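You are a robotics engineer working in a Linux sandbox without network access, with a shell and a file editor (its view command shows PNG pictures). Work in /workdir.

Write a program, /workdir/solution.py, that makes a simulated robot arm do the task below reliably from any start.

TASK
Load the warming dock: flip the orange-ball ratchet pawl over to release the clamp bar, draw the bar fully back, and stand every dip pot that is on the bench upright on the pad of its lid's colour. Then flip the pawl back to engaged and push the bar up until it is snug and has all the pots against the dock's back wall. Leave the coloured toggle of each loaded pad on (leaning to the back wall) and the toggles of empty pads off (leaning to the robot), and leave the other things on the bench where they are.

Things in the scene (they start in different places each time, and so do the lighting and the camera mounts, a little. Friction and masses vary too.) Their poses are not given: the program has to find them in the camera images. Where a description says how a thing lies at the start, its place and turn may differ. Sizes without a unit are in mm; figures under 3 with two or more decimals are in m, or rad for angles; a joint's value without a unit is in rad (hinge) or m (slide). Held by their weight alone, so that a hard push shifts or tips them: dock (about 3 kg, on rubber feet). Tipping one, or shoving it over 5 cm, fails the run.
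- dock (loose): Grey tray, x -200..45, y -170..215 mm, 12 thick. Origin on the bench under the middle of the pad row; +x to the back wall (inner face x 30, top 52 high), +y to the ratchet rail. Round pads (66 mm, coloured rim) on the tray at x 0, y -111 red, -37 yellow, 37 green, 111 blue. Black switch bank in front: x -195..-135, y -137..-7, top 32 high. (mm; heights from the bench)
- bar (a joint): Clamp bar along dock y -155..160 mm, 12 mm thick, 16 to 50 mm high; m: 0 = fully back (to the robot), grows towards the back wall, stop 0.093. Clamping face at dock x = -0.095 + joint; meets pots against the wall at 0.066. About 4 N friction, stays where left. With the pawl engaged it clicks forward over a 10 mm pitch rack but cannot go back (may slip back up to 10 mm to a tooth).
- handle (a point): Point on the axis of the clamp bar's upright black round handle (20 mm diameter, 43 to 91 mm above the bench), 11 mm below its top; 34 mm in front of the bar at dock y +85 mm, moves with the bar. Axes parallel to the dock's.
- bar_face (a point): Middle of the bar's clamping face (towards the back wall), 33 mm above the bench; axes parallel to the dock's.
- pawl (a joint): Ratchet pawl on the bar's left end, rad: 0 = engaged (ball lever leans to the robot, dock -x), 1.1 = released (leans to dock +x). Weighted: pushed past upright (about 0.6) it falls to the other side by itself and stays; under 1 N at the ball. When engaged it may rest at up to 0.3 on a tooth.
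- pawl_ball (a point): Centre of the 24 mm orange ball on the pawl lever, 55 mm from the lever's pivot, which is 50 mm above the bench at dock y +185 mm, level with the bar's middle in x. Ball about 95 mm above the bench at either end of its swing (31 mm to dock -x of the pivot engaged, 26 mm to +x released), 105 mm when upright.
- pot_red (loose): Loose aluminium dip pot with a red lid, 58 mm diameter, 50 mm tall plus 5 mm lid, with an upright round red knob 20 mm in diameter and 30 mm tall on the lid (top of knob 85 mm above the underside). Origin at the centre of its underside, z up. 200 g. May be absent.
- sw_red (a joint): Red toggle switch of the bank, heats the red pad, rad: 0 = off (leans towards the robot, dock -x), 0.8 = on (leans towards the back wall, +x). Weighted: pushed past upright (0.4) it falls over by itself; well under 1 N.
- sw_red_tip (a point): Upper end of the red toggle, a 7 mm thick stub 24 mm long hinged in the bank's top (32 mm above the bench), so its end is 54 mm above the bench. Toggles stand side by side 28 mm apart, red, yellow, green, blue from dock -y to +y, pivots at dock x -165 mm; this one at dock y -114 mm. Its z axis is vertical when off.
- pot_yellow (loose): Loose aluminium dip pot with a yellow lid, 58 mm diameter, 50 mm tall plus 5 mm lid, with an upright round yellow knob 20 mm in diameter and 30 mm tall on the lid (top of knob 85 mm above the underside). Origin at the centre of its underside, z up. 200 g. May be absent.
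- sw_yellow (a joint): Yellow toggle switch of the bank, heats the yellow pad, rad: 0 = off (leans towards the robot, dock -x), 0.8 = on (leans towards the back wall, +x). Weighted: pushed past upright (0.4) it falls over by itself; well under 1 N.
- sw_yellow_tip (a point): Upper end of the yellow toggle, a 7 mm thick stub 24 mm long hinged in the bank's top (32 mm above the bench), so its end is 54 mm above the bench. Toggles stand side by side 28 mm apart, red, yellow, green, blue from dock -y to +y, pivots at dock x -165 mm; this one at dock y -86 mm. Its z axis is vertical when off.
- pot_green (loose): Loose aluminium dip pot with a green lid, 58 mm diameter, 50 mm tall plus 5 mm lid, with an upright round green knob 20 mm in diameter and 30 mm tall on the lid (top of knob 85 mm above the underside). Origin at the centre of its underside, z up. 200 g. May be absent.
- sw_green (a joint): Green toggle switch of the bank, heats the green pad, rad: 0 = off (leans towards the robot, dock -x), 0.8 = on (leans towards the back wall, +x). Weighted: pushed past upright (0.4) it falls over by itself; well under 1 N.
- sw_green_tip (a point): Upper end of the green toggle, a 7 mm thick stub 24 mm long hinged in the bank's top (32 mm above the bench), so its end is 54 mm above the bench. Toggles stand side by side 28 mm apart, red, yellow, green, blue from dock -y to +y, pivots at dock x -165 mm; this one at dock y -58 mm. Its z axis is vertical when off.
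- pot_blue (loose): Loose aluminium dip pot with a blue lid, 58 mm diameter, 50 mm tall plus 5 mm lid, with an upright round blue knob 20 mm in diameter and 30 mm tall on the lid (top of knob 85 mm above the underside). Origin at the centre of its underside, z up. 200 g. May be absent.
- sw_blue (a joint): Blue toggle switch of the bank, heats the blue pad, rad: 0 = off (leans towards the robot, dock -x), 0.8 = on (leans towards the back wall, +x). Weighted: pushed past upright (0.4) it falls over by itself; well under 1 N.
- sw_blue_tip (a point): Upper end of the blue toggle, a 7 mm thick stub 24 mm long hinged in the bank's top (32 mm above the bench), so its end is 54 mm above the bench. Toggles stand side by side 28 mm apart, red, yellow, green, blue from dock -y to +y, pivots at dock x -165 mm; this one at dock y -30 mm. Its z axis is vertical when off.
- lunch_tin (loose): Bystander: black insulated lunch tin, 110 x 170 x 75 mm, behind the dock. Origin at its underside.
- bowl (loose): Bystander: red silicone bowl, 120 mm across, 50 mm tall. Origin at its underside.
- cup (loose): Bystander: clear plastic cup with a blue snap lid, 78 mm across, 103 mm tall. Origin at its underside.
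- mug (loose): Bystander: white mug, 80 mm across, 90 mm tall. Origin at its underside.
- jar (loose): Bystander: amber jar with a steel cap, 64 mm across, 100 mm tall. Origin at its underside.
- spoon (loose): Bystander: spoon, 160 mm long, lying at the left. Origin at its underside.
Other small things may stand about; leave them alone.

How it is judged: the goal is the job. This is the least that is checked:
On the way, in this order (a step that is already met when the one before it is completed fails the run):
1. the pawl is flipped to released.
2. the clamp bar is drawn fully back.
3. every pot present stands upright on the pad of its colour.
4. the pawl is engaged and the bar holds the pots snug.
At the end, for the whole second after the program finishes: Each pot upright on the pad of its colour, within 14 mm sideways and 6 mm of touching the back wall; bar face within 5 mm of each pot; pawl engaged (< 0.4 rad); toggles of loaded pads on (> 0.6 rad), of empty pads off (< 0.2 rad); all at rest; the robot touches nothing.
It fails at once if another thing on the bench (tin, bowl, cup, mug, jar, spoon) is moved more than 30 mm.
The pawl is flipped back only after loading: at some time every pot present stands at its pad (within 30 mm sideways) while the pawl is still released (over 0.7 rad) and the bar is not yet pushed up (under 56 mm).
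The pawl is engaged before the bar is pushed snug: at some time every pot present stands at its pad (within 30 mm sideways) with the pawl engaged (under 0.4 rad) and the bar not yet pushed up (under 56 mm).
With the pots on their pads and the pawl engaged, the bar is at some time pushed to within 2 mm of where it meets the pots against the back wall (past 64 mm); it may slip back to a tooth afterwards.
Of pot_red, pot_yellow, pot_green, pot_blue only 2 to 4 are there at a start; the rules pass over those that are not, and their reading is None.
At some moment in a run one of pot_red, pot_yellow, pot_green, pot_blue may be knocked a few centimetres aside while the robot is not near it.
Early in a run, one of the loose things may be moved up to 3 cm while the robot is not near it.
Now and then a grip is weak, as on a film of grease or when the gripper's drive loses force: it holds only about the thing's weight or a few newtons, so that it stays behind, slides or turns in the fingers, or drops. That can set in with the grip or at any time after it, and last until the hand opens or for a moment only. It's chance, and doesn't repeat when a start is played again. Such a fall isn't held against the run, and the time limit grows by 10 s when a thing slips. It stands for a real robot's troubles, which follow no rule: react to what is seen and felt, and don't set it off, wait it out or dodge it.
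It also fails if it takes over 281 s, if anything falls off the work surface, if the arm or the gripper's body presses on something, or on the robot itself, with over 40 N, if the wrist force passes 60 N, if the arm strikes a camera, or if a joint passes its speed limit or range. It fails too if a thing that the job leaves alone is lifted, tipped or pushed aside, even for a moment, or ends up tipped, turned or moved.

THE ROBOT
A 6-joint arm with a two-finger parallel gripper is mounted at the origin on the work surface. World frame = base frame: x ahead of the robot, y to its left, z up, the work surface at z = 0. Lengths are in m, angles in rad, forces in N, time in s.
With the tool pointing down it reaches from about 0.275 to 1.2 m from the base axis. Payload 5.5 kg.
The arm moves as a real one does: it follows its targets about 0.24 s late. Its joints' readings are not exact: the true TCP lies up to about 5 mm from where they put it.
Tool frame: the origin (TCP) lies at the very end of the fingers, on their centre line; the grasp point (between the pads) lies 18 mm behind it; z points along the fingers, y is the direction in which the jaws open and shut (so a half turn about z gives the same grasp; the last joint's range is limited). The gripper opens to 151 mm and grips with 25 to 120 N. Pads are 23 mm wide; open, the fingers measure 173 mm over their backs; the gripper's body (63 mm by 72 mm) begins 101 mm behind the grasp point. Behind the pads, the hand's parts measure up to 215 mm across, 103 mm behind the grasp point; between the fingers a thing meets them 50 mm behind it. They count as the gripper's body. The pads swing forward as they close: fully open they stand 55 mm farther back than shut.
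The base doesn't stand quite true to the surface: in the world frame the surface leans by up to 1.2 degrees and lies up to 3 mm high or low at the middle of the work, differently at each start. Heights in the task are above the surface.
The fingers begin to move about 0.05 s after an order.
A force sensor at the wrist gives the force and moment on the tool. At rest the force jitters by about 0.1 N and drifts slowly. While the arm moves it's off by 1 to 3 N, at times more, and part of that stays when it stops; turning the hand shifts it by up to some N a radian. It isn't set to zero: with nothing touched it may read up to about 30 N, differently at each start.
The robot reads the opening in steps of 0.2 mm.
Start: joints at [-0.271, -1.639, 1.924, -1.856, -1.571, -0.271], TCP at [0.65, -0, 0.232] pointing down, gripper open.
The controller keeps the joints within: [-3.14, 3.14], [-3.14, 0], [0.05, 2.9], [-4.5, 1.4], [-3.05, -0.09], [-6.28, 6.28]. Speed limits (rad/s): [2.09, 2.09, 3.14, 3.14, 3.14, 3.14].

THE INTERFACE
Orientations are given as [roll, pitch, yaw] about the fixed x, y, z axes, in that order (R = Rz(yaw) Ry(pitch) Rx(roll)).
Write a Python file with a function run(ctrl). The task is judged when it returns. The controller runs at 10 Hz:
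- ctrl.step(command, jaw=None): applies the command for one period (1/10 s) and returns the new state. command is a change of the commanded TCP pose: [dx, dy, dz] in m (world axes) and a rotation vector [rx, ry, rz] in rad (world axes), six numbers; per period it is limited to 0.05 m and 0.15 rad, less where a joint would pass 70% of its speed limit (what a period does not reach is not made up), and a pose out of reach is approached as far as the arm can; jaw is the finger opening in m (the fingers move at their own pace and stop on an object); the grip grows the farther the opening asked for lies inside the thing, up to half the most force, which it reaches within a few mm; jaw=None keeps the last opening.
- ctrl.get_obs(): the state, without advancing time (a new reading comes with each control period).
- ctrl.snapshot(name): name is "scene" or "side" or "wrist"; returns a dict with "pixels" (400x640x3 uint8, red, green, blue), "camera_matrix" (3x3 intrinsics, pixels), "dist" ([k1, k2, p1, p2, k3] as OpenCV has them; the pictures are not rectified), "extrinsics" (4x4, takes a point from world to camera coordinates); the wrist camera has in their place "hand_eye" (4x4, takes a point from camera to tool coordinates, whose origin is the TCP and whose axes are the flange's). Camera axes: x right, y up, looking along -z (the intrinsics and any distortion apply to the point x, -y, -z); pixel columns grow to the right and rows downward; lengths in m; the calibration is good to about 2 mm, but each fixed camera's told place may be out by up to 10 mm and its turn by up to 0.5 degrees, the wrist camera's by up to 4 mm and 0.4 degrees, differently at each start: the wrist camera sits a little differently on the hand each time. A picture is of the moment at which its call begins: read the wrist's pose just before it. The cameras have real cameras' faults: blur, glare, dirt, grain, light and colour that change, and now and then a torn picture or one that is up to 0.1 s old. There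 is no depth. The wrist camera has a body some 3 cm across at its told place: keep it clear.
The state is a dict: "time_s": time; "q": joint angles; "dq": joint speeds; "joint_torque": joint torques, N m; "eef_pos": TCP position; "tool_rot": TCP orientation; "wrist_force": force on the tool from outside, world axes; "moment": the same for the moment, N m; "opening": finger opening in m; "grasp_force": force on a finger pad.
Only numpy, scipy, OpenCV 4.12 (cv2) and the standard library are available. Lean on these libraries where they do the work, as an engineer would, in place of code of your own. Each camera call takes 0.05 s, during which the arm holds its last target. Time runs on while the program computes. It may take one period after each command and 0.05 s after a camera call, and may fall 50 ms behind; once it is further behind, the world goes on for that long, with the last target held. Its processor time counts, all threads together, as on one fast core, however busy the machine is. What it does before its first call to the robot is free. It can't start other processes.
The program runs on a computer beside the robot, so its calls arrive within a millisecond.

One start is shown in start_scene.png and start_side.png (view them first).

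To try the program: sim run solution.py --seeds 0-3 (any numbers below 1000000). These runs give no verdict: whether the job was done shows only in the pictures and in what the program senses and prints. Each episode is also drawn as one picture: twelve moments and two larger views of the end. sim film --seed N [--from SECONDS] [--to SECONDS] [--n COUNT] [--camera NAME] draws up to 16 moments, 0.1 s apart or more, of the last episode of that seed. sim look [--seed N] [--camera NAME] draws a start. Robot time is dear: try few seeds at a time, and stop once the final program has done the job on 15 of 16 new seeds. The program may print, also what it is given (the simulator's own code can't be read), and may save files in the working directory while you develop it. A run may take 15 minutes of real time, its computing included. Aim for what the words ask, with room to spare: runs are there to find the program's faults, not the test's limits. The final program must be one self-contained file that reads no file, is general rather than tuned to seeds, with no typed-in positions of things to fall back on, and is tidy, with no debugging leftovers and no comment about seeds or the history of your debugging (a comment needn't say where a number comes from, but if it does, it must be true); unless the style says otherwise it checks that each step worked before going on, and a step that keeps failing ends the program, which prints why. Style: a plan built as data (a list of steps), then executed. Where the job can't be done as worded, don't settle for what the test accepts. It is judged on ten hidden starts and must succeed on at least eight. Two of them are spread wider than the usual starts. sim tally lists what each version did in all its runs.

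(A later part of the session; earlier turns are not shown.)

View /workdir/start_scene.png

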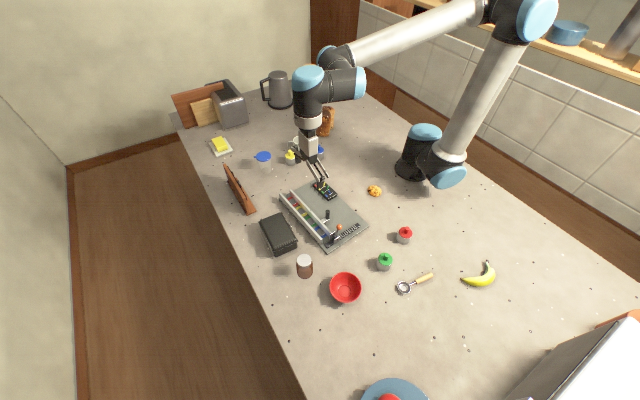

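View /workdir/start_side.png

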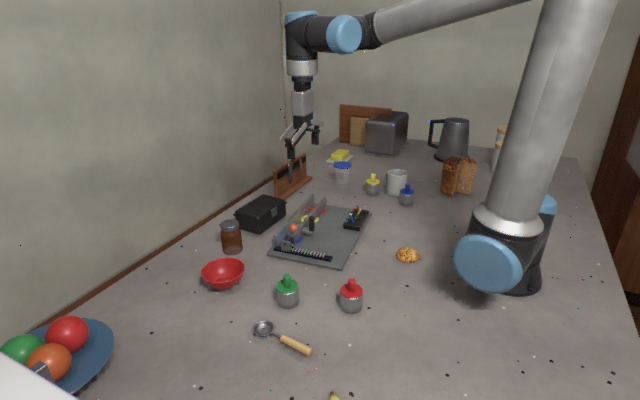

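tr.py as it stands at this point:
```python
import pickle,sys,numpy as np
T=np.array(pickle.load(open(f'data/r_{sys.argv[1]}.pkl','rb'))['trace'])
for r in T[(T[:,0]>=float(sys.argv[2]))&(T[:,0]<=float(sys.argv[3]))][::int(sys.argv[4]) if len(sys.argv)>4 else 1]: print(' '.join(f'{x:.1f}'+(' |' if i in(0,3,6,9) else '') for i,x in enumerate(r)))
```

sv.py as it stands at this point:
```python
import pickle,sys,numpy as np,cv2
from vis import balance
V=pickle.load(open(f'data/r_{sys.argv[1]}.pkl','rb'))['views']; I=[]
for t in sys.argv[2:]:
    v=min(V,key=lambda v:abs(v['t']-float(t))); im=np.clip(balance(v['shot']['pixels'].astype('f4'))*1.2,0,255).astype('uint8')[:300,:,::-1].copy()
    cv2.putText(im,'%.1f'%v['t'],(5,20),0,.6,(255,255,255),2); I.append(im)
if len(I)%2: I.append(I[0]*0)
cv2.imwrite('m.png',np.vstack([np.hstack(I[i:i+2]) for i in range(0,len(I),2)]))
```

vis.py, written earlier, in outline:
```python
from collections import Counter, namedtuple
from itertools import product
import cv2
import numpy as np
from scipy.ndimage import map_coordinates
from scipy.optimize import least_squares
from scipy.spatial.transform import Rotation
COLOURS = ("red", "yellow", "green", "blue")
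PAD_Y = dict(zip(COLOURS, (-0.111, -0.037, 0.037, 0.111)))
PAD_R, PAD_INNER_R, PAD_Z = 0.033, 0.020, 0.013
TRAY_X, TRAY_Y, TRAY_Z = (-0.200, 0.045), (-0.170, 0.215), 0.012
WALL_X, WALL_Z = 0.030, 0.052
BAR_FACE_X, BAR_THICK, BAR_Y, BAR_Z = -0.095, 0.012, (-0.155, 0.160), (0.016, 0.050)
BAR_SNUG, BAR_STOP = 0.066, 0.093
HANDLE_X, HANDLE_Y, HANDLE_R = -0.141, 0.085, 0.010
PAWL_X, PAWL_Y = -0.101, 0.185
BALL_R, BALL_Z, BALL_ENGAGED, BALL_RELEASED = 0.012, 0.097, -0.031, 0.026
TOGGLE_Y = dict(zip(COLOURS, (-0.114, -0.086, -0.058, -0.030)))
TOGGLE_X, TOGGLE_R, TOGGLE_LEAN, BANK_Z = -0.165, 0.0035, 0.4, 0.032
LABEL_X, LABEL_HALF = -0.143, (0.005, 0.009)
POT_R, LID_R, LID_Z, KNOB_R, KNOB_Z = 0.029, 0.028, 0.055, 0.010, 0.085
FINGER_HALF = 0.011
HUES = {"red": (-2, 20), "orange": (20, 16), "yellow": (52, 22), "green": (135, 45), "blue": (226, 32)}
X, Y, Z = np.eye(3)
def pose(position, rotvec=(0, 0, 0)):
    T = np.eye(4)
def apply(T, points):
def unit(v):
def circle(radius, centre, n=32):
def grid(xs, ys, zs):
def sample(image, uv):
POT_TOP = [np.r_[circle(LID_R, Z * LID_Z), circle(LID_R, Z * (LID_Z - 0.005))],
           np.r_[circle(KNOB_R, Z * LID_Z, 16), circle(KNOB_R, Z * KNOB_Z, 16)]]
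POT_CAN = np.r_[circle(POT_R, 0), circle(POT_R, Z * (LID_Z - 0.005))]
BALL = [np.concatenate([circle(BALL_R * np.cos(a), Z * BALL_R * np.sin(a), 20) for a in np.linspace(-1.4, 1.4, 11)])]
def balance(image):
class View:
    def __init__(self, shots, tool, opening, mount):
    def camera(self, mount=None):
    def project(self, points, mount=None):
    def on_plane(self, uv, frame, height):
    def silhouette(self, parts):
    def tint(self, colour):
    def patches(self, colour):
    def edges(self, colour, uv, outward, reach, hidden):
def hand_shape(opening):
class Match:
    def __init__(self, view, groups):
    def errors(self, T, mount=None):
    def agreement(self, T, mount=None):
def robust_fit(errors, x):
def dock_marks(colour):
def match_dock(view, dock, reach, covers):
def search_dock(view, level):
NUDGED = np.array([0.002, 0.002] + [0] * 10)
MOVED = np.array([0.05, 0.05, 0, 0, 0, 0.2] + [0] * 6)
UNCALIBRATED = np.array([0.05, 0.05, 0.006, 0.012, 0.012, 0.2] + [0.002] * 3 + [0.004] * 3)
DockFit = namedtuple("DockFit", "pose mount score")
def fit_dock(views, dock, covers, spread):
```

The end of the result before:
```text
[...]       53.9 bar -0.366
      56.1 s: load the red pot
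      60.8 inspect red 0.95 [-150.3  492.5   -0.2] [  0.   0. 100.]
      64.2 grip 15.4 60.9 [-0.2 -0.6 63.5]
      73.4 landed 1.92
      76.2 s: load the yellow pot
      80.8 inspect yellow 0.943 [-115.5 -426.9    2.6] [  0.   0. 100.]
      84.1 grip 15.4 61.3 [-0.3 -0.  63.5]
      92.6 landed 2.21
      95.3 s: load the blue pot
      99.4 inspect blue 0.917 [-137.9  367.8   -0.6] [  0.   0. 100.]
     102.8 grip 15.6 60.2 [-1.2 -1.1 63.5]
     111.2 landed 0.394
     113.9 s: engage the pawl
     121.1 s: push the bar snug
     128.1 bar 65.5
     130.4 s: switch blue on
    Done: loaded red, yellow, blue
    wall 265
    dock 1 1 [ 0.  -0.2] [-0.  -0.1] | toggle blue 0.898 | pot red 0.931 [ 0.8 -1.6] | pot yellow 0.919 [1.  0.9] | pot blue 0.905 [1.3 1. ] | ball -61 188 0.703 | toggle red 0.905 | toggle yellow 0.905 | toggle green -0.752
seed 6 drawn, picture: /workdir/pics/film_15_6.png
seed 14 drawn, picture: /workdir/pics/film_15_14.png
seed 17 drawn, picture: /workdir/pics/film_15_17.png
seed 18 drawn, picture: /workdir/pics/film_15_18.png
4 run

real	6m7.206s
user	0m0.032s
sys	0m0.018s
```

```bash
cd /workdir; python3 tr.py 91148 53 59.6 3;echo; python3 tr.py 36200 78.2 82.4 2; echo;  python3 tr.py 91148 88.6 92.6 2; python3 -c "
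import pickle
for k,a,b in ((91148,40,67),(38860,0,10)):
  for t,s in pickle.load(open(f'data/r_{k}.pkl','rb'))['log']:
    if a<t<b: print(round(t,1),s)
"; python3 sv.py 38860 3.4 5; cp m.png m2.png; python3 sv.py 91148 50 61.3 119 123.8 128.5 157.7; python3 -c "
import cv2,numpy as np; cv2.imwrite('m.png',np.vstack([cv2.imread('m.png'),cv2.imread('m2.png')]))"
```

View /workdir/m.png

```text
53.0 | -26.6 85.0 60.0 | -26.6 85.0 60.0 | 9.3 1.0 -3.0 | 0.0 0.0
53.3 | -26.6 85.0 60.0 | -26.6 85.0 60.0 | 9.3 1.5 -2.7 | 0.0 0.0
53.6 | -30.5 85.0 60.0 | -30.5 85.0 60.0 | 9.4 1.4 -2.7 | 0.0 0.0
53.9 | -42.3 85.0 60.0 | -42.3 85.0 60.0 | 9.2 1.4 -2.9 | 0.0 0.0
54.2 | -54.1 85.0 60.0 | -54.1 85.0 60.0 | 13.8 1.1 -5.5 | -0.0 2.2
54.5 | -65.9 85.0 60.0 | -65.9 85.0 60.0 | 13.6 1.8 -5.6 | 0.0 2.1
54.8 | -77.6 85.0 60.0 | -77.6 85.0 60.0 | 13.9 1.8 -6.1 | 0.0 2.1
55.1 | -89.4 85.0 60.0 | -89.4 85.0 60.0 | 13.7 2.2 -5.6 | 0.0 2.2
55.4 | -101.2 85.0 60.0 | -101.2 85.0 60.0 | 13.9 2.3 -5.9 | 0.0 2.2
55.7 | -113.0 85.0 60.0 | -113.0 85.0 60.0 | 13.8 2.8 -6.1 | 0.0 2.2
56.0 | -113.0 85.0 60.0 | -113.0 85.0 60.0 | 13.1 2.6 -5.2 | 0.0 2.1
56.3 | -114.5 85.0 60.0 | -114.5 85.0 60.0 | 13.5 2.6 -4.8 | 0.0 2.1
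56.6 | -116.0 85.0 60.0 | -116.0 85.0 60.0 | 13.3 2.9 -5.2 | 0.0 2.1
56.9 | -117.5 85.0 60.0 | -117.5 85.0 60.0 | 13.4 2.8 -5.1 | 0.0 2.1
57.2 | -119.0 85.0 60.0 | -119.0 85.0 60.0 | 13.2 2.9 -4.9 | 0.0 2.1
57.5 | -120.5 85.0 60.0 | -120.5 85.0 60.0 | 13.7 2.9 -5.2 | 0.0 2.1
57.8 | -122.0 85.0 60.0 | -122.0 85.0 60.0 | 14.8 3.0 -5.9 | 0.0 2.9
58.1 | -123.5 85.0 60.0 | -123.5 85.0 60.0 | 19.0 1.8 -10.2 | 0.0 4.7
58.4 | -125.0 85.0 60.0 | -125.0 85.0 60.0 | 18.9 1.0 -10.5 | -0.0 4.6
58.7 | -126.5 85.0 60.0 | -126.5 85.0 60.0 | 19.0 1.0 -10.5 | -0.0 4.6
59.0 | -127.0 85.0 60.0 | -127.0 85.0 60.0 | 19.0 0.9 -10.4 | -0.0 4.5
59.3 | -122.4 84.9 60.2 | -122.4 84.9 60.2 | 10.5 1.8 -4.0 | -0.0 0.6

78.2 | -2.7 285.8 61.0 | -2.7 285.8 61.0 | -2.6 9.5 6.2 | 15.4 61.7
78.6 | -2.7 285.8 66.0 | -2.7 285.8 66.0 | -3.4 10.0 0.5 | 19.3 6.5
78.8 | -2.7 285.8 71.0 | -2.7 285.8 71.0 | -3.8 9.9 0.4 | 19.3 5.8
79.0 | -2.7 285.8 71.0 | -2.7 285.8 71.0 | -3.3 9.6 1.0 | 19.2 6.2
79.2 | -2.7 285.8 71.0 | -2.7 285.8 71.0 | -3.7 9.7 0.7 | 19.2 6.6
79.4 | -2.7 285.8 70.4 | -2.7 285.8 70.4 | -3.5 9.7 0.5 | 19.2 6.6
79.6 | -2.7 285.8 69.2 | -2.7 285.8 69.2 | -3.7 10.0 1.9 | 19.2 6.9
79.8 | -2.7 285.8 68.0 | -2.7 285.8 68.0 | -3.7 10.4 1.8 | 19.2 7.2
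80.0 | -2.7 285.8 66.8 | -2.7 285.8 66.8 | -3.6 10.6 1.9 | 19.2 7.5
80.2 | -2.7 285.8 65.7 | -2.7 285.8 65.7 | -3.6 10.3 1.8 | 19.3 6.8
80.4 | -2.7 285.8 64.5 | -2.7 285.8 64.5 | -3.7 10.3 1.9 | 19.3 6.7
80.6 | -2.7 285.8 63.3 | -2.7 285.8 63.3 | -3.6 10.3 1.9 | 19.3 6.7
80.8 | -2.7 285.8 62.1 | -2.7 285.8 62.1 | -3.5 10.0 2.0 | 19.3 6.7
81.0 | -2.7 285.8 61.0 | -2.7 285.8 61.0 | -3.6 10.2 1.8 | 19.3 6.7
81.2 | -2.7 285.8 61.0 | -2.7 285.8 61.0 | -3.1 10.3 1.5 | 19.3 6.7
81.4 | -2.7 285.8 61.0 | -2.7 285.8 61.0 | -3.6 9.5 1.0 | 25.7 0.0
81.6 | -2.7 285.8 61.0 | -2.7 285.8 61.0 | -3.5 9.5 1.2 | 39.9 0.0
81.8 | -2.7 285.8 82.5 | -2.7 285.8 82.5 | -3.6 9.5 -0.0 | 39.9 0.0
82.0 | -2.7 285.8 125.5 | -2.7 285.8 125.5 | -4.4 9.5 -0.2 | 39.9 0.0
82.2 | -2.7 285.8 168.5 | -2.7 285.8 168.5 | -3.7 9.1 0.5 | 39.9 0.0
82.4 | -2.7 285.8 190.0 | -2.7 285.8 190.0 | -4.2 9.9 0.8 | 39.9 0.0

88.7 | -232.9 -377.4 65.8 | -232.9 -377.4 65.8 | 9.2 3.3 3.1 | 15.6 61.1
89.0 | -232.9 -377.4 70.8 | -232.9 -377.4 70.8 | 9.0 1.2 -4.0 | 18.9 13.0
89.2 | -232.9 -377.4 75.8 | -232.9 -377.4 75.8 | 9.0 1.6 -3.8 | 18.9 11.5
89.4 | -232.9 -377.4 75.8 | -232.9 -377.4 75.8 | 9.2 1.9 -3.5 | 18.7 12.3
89.6 | -232.9 -377.4 75.8 | -232.9 -377.4 75.8 | 9.1 1.0 -3.9 | 18.6 13.2
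89.8 | -232.9 -377.4 75.2 | -232.9 -377.4 75.2 | 9.1 1.0 -3.9 | 18.6 13.2
90.0 | -232.9 -377.4 74.1 | -232.9 -377.4 74.1 | 9.2 2.3 -1.7 | 18.6 13.6
90.2 | -232.9 -377.4 72.9 | -232.9 -377.4 72.9 | 9.4 1.9 -1.7 | 18.6 14.1
90.4 | -232.9 -377.4 71.7 | -232.9 -377.4 71.7 | 9.0 2.2 -1.4 | 18.6 14.7
90.6 | -232.9 -377.4 70.5 | -232.9 -377.4 70.5 | 9.0 2.5 -1.5 | 18.6 15.3
90.8 | -232.9 -377.4 69.4 | -232.9 -377.4 69.4 | 9.0 2.0 -1.7 | 18.7 13.2
91.0 | -232.9 -377.4 68.2 | -232.9 -377.4 68.2 | 9.3 2.2 -1.7 | 18.9 13.2
91.2 | -232.9 -377.4 67.0 | -232.9 -377.4 67.0 | 9.2 2.3 -1.5 | 18.9 13.2
91.4 | -232.9 -377.4 65.8 | -232.9 -377.4 65.8 | 9.0 1.6 -1.4 | 18.9 13.2
91.6 | -232.9 -377.4 65.8 | -232.9 -377.4 65.8 | 9.3 2.0 -1.7 | 18.9 13.2
91.8 | -232.9 -377.4 65.8 | -232.9 -377.4 65.8 | 9.4 1.2 -3.0 | 25.3 0.0
92.0 | -232.9 -377.4 65.8 | -232.9 -377.4 65.8 | 9.3 1.3 -2.9 | 39.9 0.0
92.2 | -232.9 -377.4 90.7 | -232.9 -377.4 90.7 | 8.9 1.6 -4.1 | 39.9 0.0
92.4 | -232.9 -377.4 140.3 | -232.9 -377.4 140.3 | 8.9 1.4 -3.5 | 39.9 0.0
40.2 inspect blue 0.84 [-211.2  360.3   -4.6] [  0.  -0. 100.]
43.0 dock 0.88 0.885 [ 0.2 -0.3] [ 0.2 -0.3]
43.1 ball -44.7 189 0.563
43.3 ball -44.7 189 0.563
50.2 dock 0.911 0.911 [0.1 0.1] [0.1 0.1]
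50.5 ball 2.42 188 0.592
50.6 ball 2.42 188 0.592
50.8 ball 2.42 188 0.592
59.1 bar -6.05
61.5 dock 0.981 0.977 [-4.4  0.5] [-4.6  0.8]
61.7 ball -75.2 187 0.613
61.8 ball -75.2 187 0.613
66.2 inspect yellow 0.881 [-119.3  334.    -3.2] [  0.  -0. 100.]
1.9 dock 0 0.841 [0. 0.] [598.4 -78.4]
3.4 dock 0.727 0.734 [ 0.5 -0.5] [ 0.7 -0.7]
5.0 ball -42.1 187 0.859
6.5 dock 0.962 0.962 [-0. -0.] [-0.1  0. ]
```

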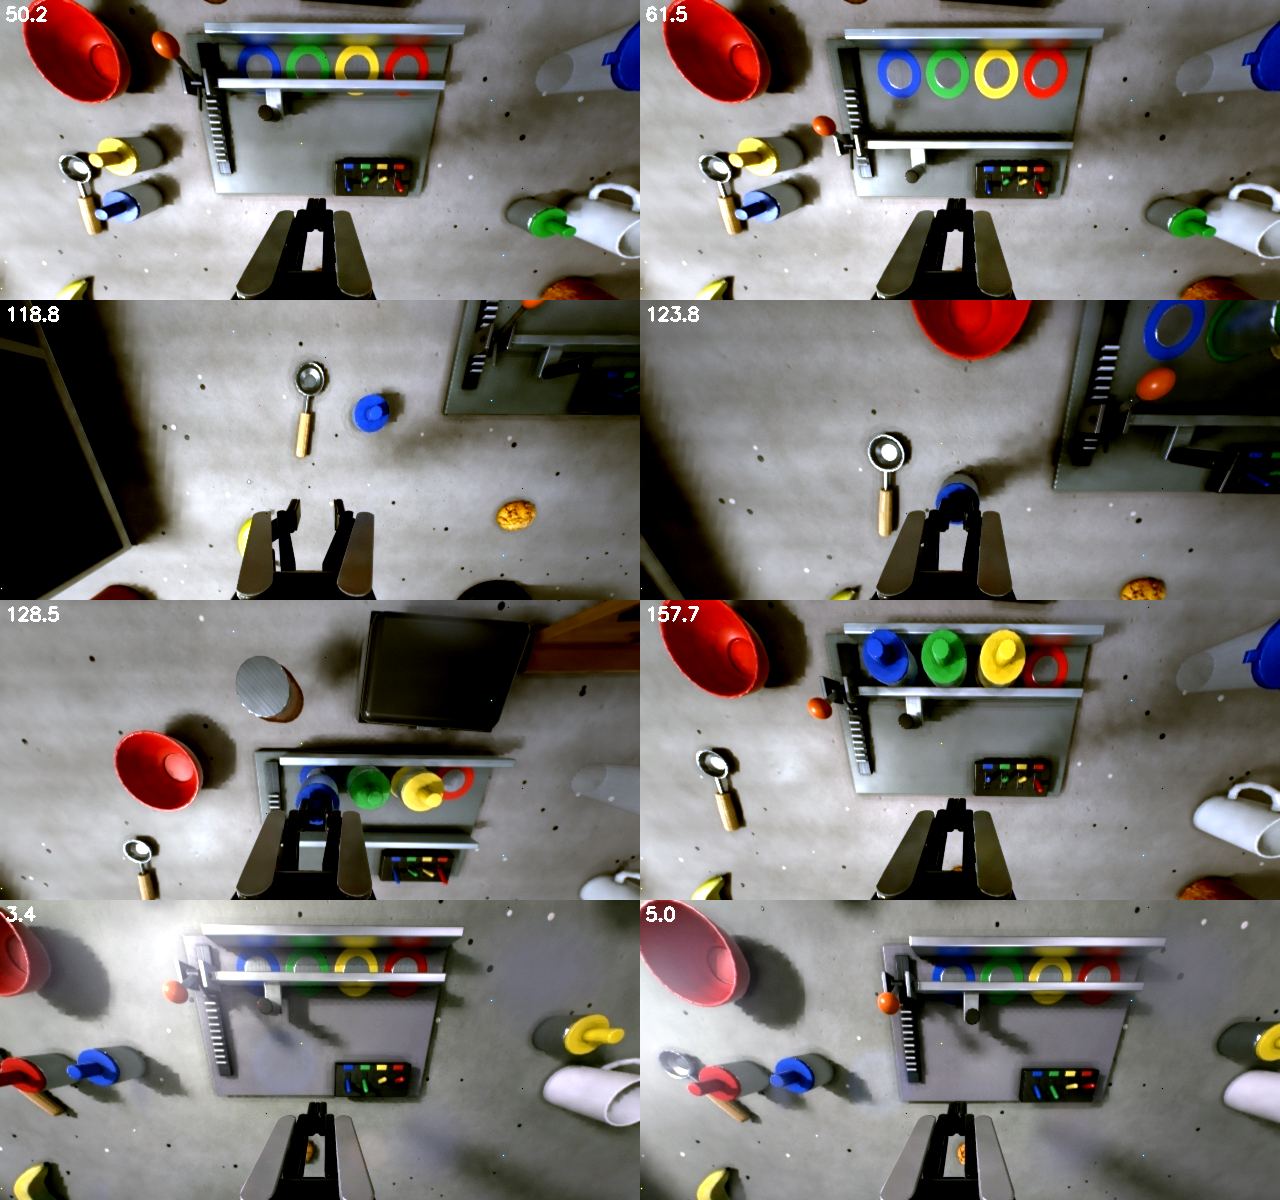

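```bash
cd /workdir; cat > t3.py <<'E'
from vis import *
import vis,pickle,glob
np.set_printoptions(precision=2,suppress=True,linewidth=150)
def mk(v): return View([v['shot']]*3,v['tool'],v['opening'],v['mount'])
R={f:pickle.load(open(f,'rb')) for f in sorted(glob.glob('data/r_*.pkl'))}
for hw in ((20,16),(17,18),(15,20),(14,24)):
  HUES['orange']=hw; print(hw)
  for f,r in R.items():
    S=[]
    for v in r['views'][1:]:
        D=v['dock']; h=apply(np.linalg.inv(D),v['tool'][:3,3])
        if np.linalg.norm(h-(-.178,.02,.135))<.02:
            s=[x.score for x in find_bodies(mk(v),'orange',BALL,D,BALL_Z,BALL_Z) if abs(apply(np.linalg.inv(D),x.pose[:3,3])[1]-.185)<.015]
            S.append(max(s,default=0))
    print(f,np.array(S))
for f,r in R.items():
    cols=[(t,s.split()[1]) for t,s in r['log'] if s.startswith('inspect')]
    for v in r['views']:
        if .012<v['opening']<.021:
            c=[c for t,c in cols if t<v['t']][-1]; w=mk(v); out=[]
            for d in (0,.01,.02):
                T=w.tool@pose((-.0007,0,.0635-d),(np.pi,0,0))
                ft=fit_body([w],c,POT_TOP,T,(0,.002,.02,0,0,0)); m=match_outline(w,c,POT_TOP,ft.pose,3)
                out+=[(T[2,3]-ft.pose[2,3]-d)*1e3,ft.score,m.agreement(ft.pose)]
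            if max(np.abs(out[::3]))>3: print(f,c,round(v['t']),np.array(out))
E
OMP_NUM_THREADS=1 python3 t3.py
```

```text
(20, 16)
data/r_10264.pkl [0.75 0.77]
data/r_2728.pkl [0.88 0.85 0.87 0.9  0.87 0.87 0.86 0.51 0.52 0.84 0.88 0.52 0.87 0.57]
data/r_36200.pkl [0.91 0.9  0.92 0.9  0.9  0.91 0.91 0.91 0.89 0.86 0.91 0.9  0.9 ]
data/r_38860.pkl [0.   0.   0.82 0.88 0.87 0.88 0.85 0.85 0.87 0.7  0.7 ]
data/r_45062.pkl [0.88 0.88 0.91 0.9  0.91 0.89 0.89 0.89 0.91 0.89 0.89]
data/r_91148.pkl [0.58 0.57 0.58 0.61 0.62 0.6  0.66 0.62 0.68 0.61 0.62]
(17, 18)
data/r_10264.pkl [0.77 0.81]
data/r_2728.pkl [0.87 0.86 0.87 0.9  0.88 0.86 0.86 0.64 0.67 0.84 0.88 0.63 0.86 0.67]
data/r_36200.pkl [0.91 0.9  0.9  0.9  0.9  0.91 0.9  0.91 0.89 0.85 0.9  0.9  0.89]
data/r_38860.pkl [0.5  0.54 0.84 0.88 0.87 0.87 0.86 0.86 0.87 0.81 0.8 ]
data/r_45062.pkl [0.88 0.88 0.9  0.9  0.91 0.89 0.88 0.89 0.91 0.88 0.88]
data/r_91148.pkl [0.64 0.64 0.65 0.73 0.67 0.64 0.71 0.67 0.75 0.66 0.7 ]
(15, 20)
data/r_10264.pkl [0.79 0.82]
data/r_2728.pkl [0.87 0.87 0.87 0.9  0.88 0.86 0.87 0.74 0.75 0.84 0.88 0.73 0.86 0.77]
data/r_36200.pkl [0.91 0.9  0.91 0.89 0.91 0.91 0.91 0.9  0.89 0.85 0.91 0.9  0.89]
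data/r_38860.pkl [0.59 0.67 0.85 0.89 0.86 0.87 0.86 0.86 0.88 0.84 0.86]
data/r_45062.pkl [0.88 0.88 0.9  0.9  0.9  0.89 0.88 0.89 0.9  0.87 0.88]
data/r_91148.pkl [0.7  0.7  0.72 0.81 0.75 0.72 0.79 0.77 0.83 0.77 0.79]
(14, 24)
data/r_10264.pkl [0.81 0.85]
data/r_2728.pkl [0.88 0.86 0.87 0.9  0.88 0.86 0.87 0.8  0.81 0.84 0.88 0.86 0.86 0.79]
data/r_36200.pkl [0.91 0.91 0.91 0.9  0.91 0.9  0.91 0.91 0.89 0.84 0.91 0.92 0.9 ]
data/r_38860.pkl [0.72 0.76 0.85 0.88 0.87 0.87 0.86 0.86 0.87 0.86 0.88]
data/r_45062.pkl [0.88 0.88 0.91 0.9  0.91 0.9  0.88 0.9  0.91 0.88 0.88]
data/r_91148.pkl [0.85 0.85 0.87 0.84 0.87 0.86 0.88 0.86 0.87 0.87 0.87]
data/r_2728.pkl yellow 77 [-4.01  0.58  0.56 -4.07  0.57  0.56 -4.14  0.57  0.56]
data/r_2728.pkl blue 111 [-4.22  0.68  0.56 -4.26  0.68  0.56 -4.33  0.68  0.56]
data/r_2728.pkl blue 114 [-3.67  0.61  0.56 -3.78  0.61  0.56 -3.89  0.61  0.56]
data/r_36200.pkl yellow 96 [-3.58  0.64  0.48 -3.72  0.64  0.48 -3.94  0.67  0.52]
data/r_36200.pkl yellow 97 [-4.95  0.53  0.48 -5.06  0.53  0.48 -5.11  0.53  0.48]
data/r_38860.pkl yellow 89 [3.59 0.64 0.64 3.63 0.62 0.6  3.37 0.64 0.64]
data/r_91148.pkl blue 123 [-3.89  0.    0.68 -3.89  0.    0.68 -4.06  0.    0.68]
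data/r_91148.pkl blue 127 [-5.67  0.38  0.48 -5.77  0.38  0.48 -5.86  0.38  0.48]
data/r_91148.pkl blue 128 [-5.16  0.38  0.48 -5.43  0.38  0.48 -5.65  0.39  0.48]
```

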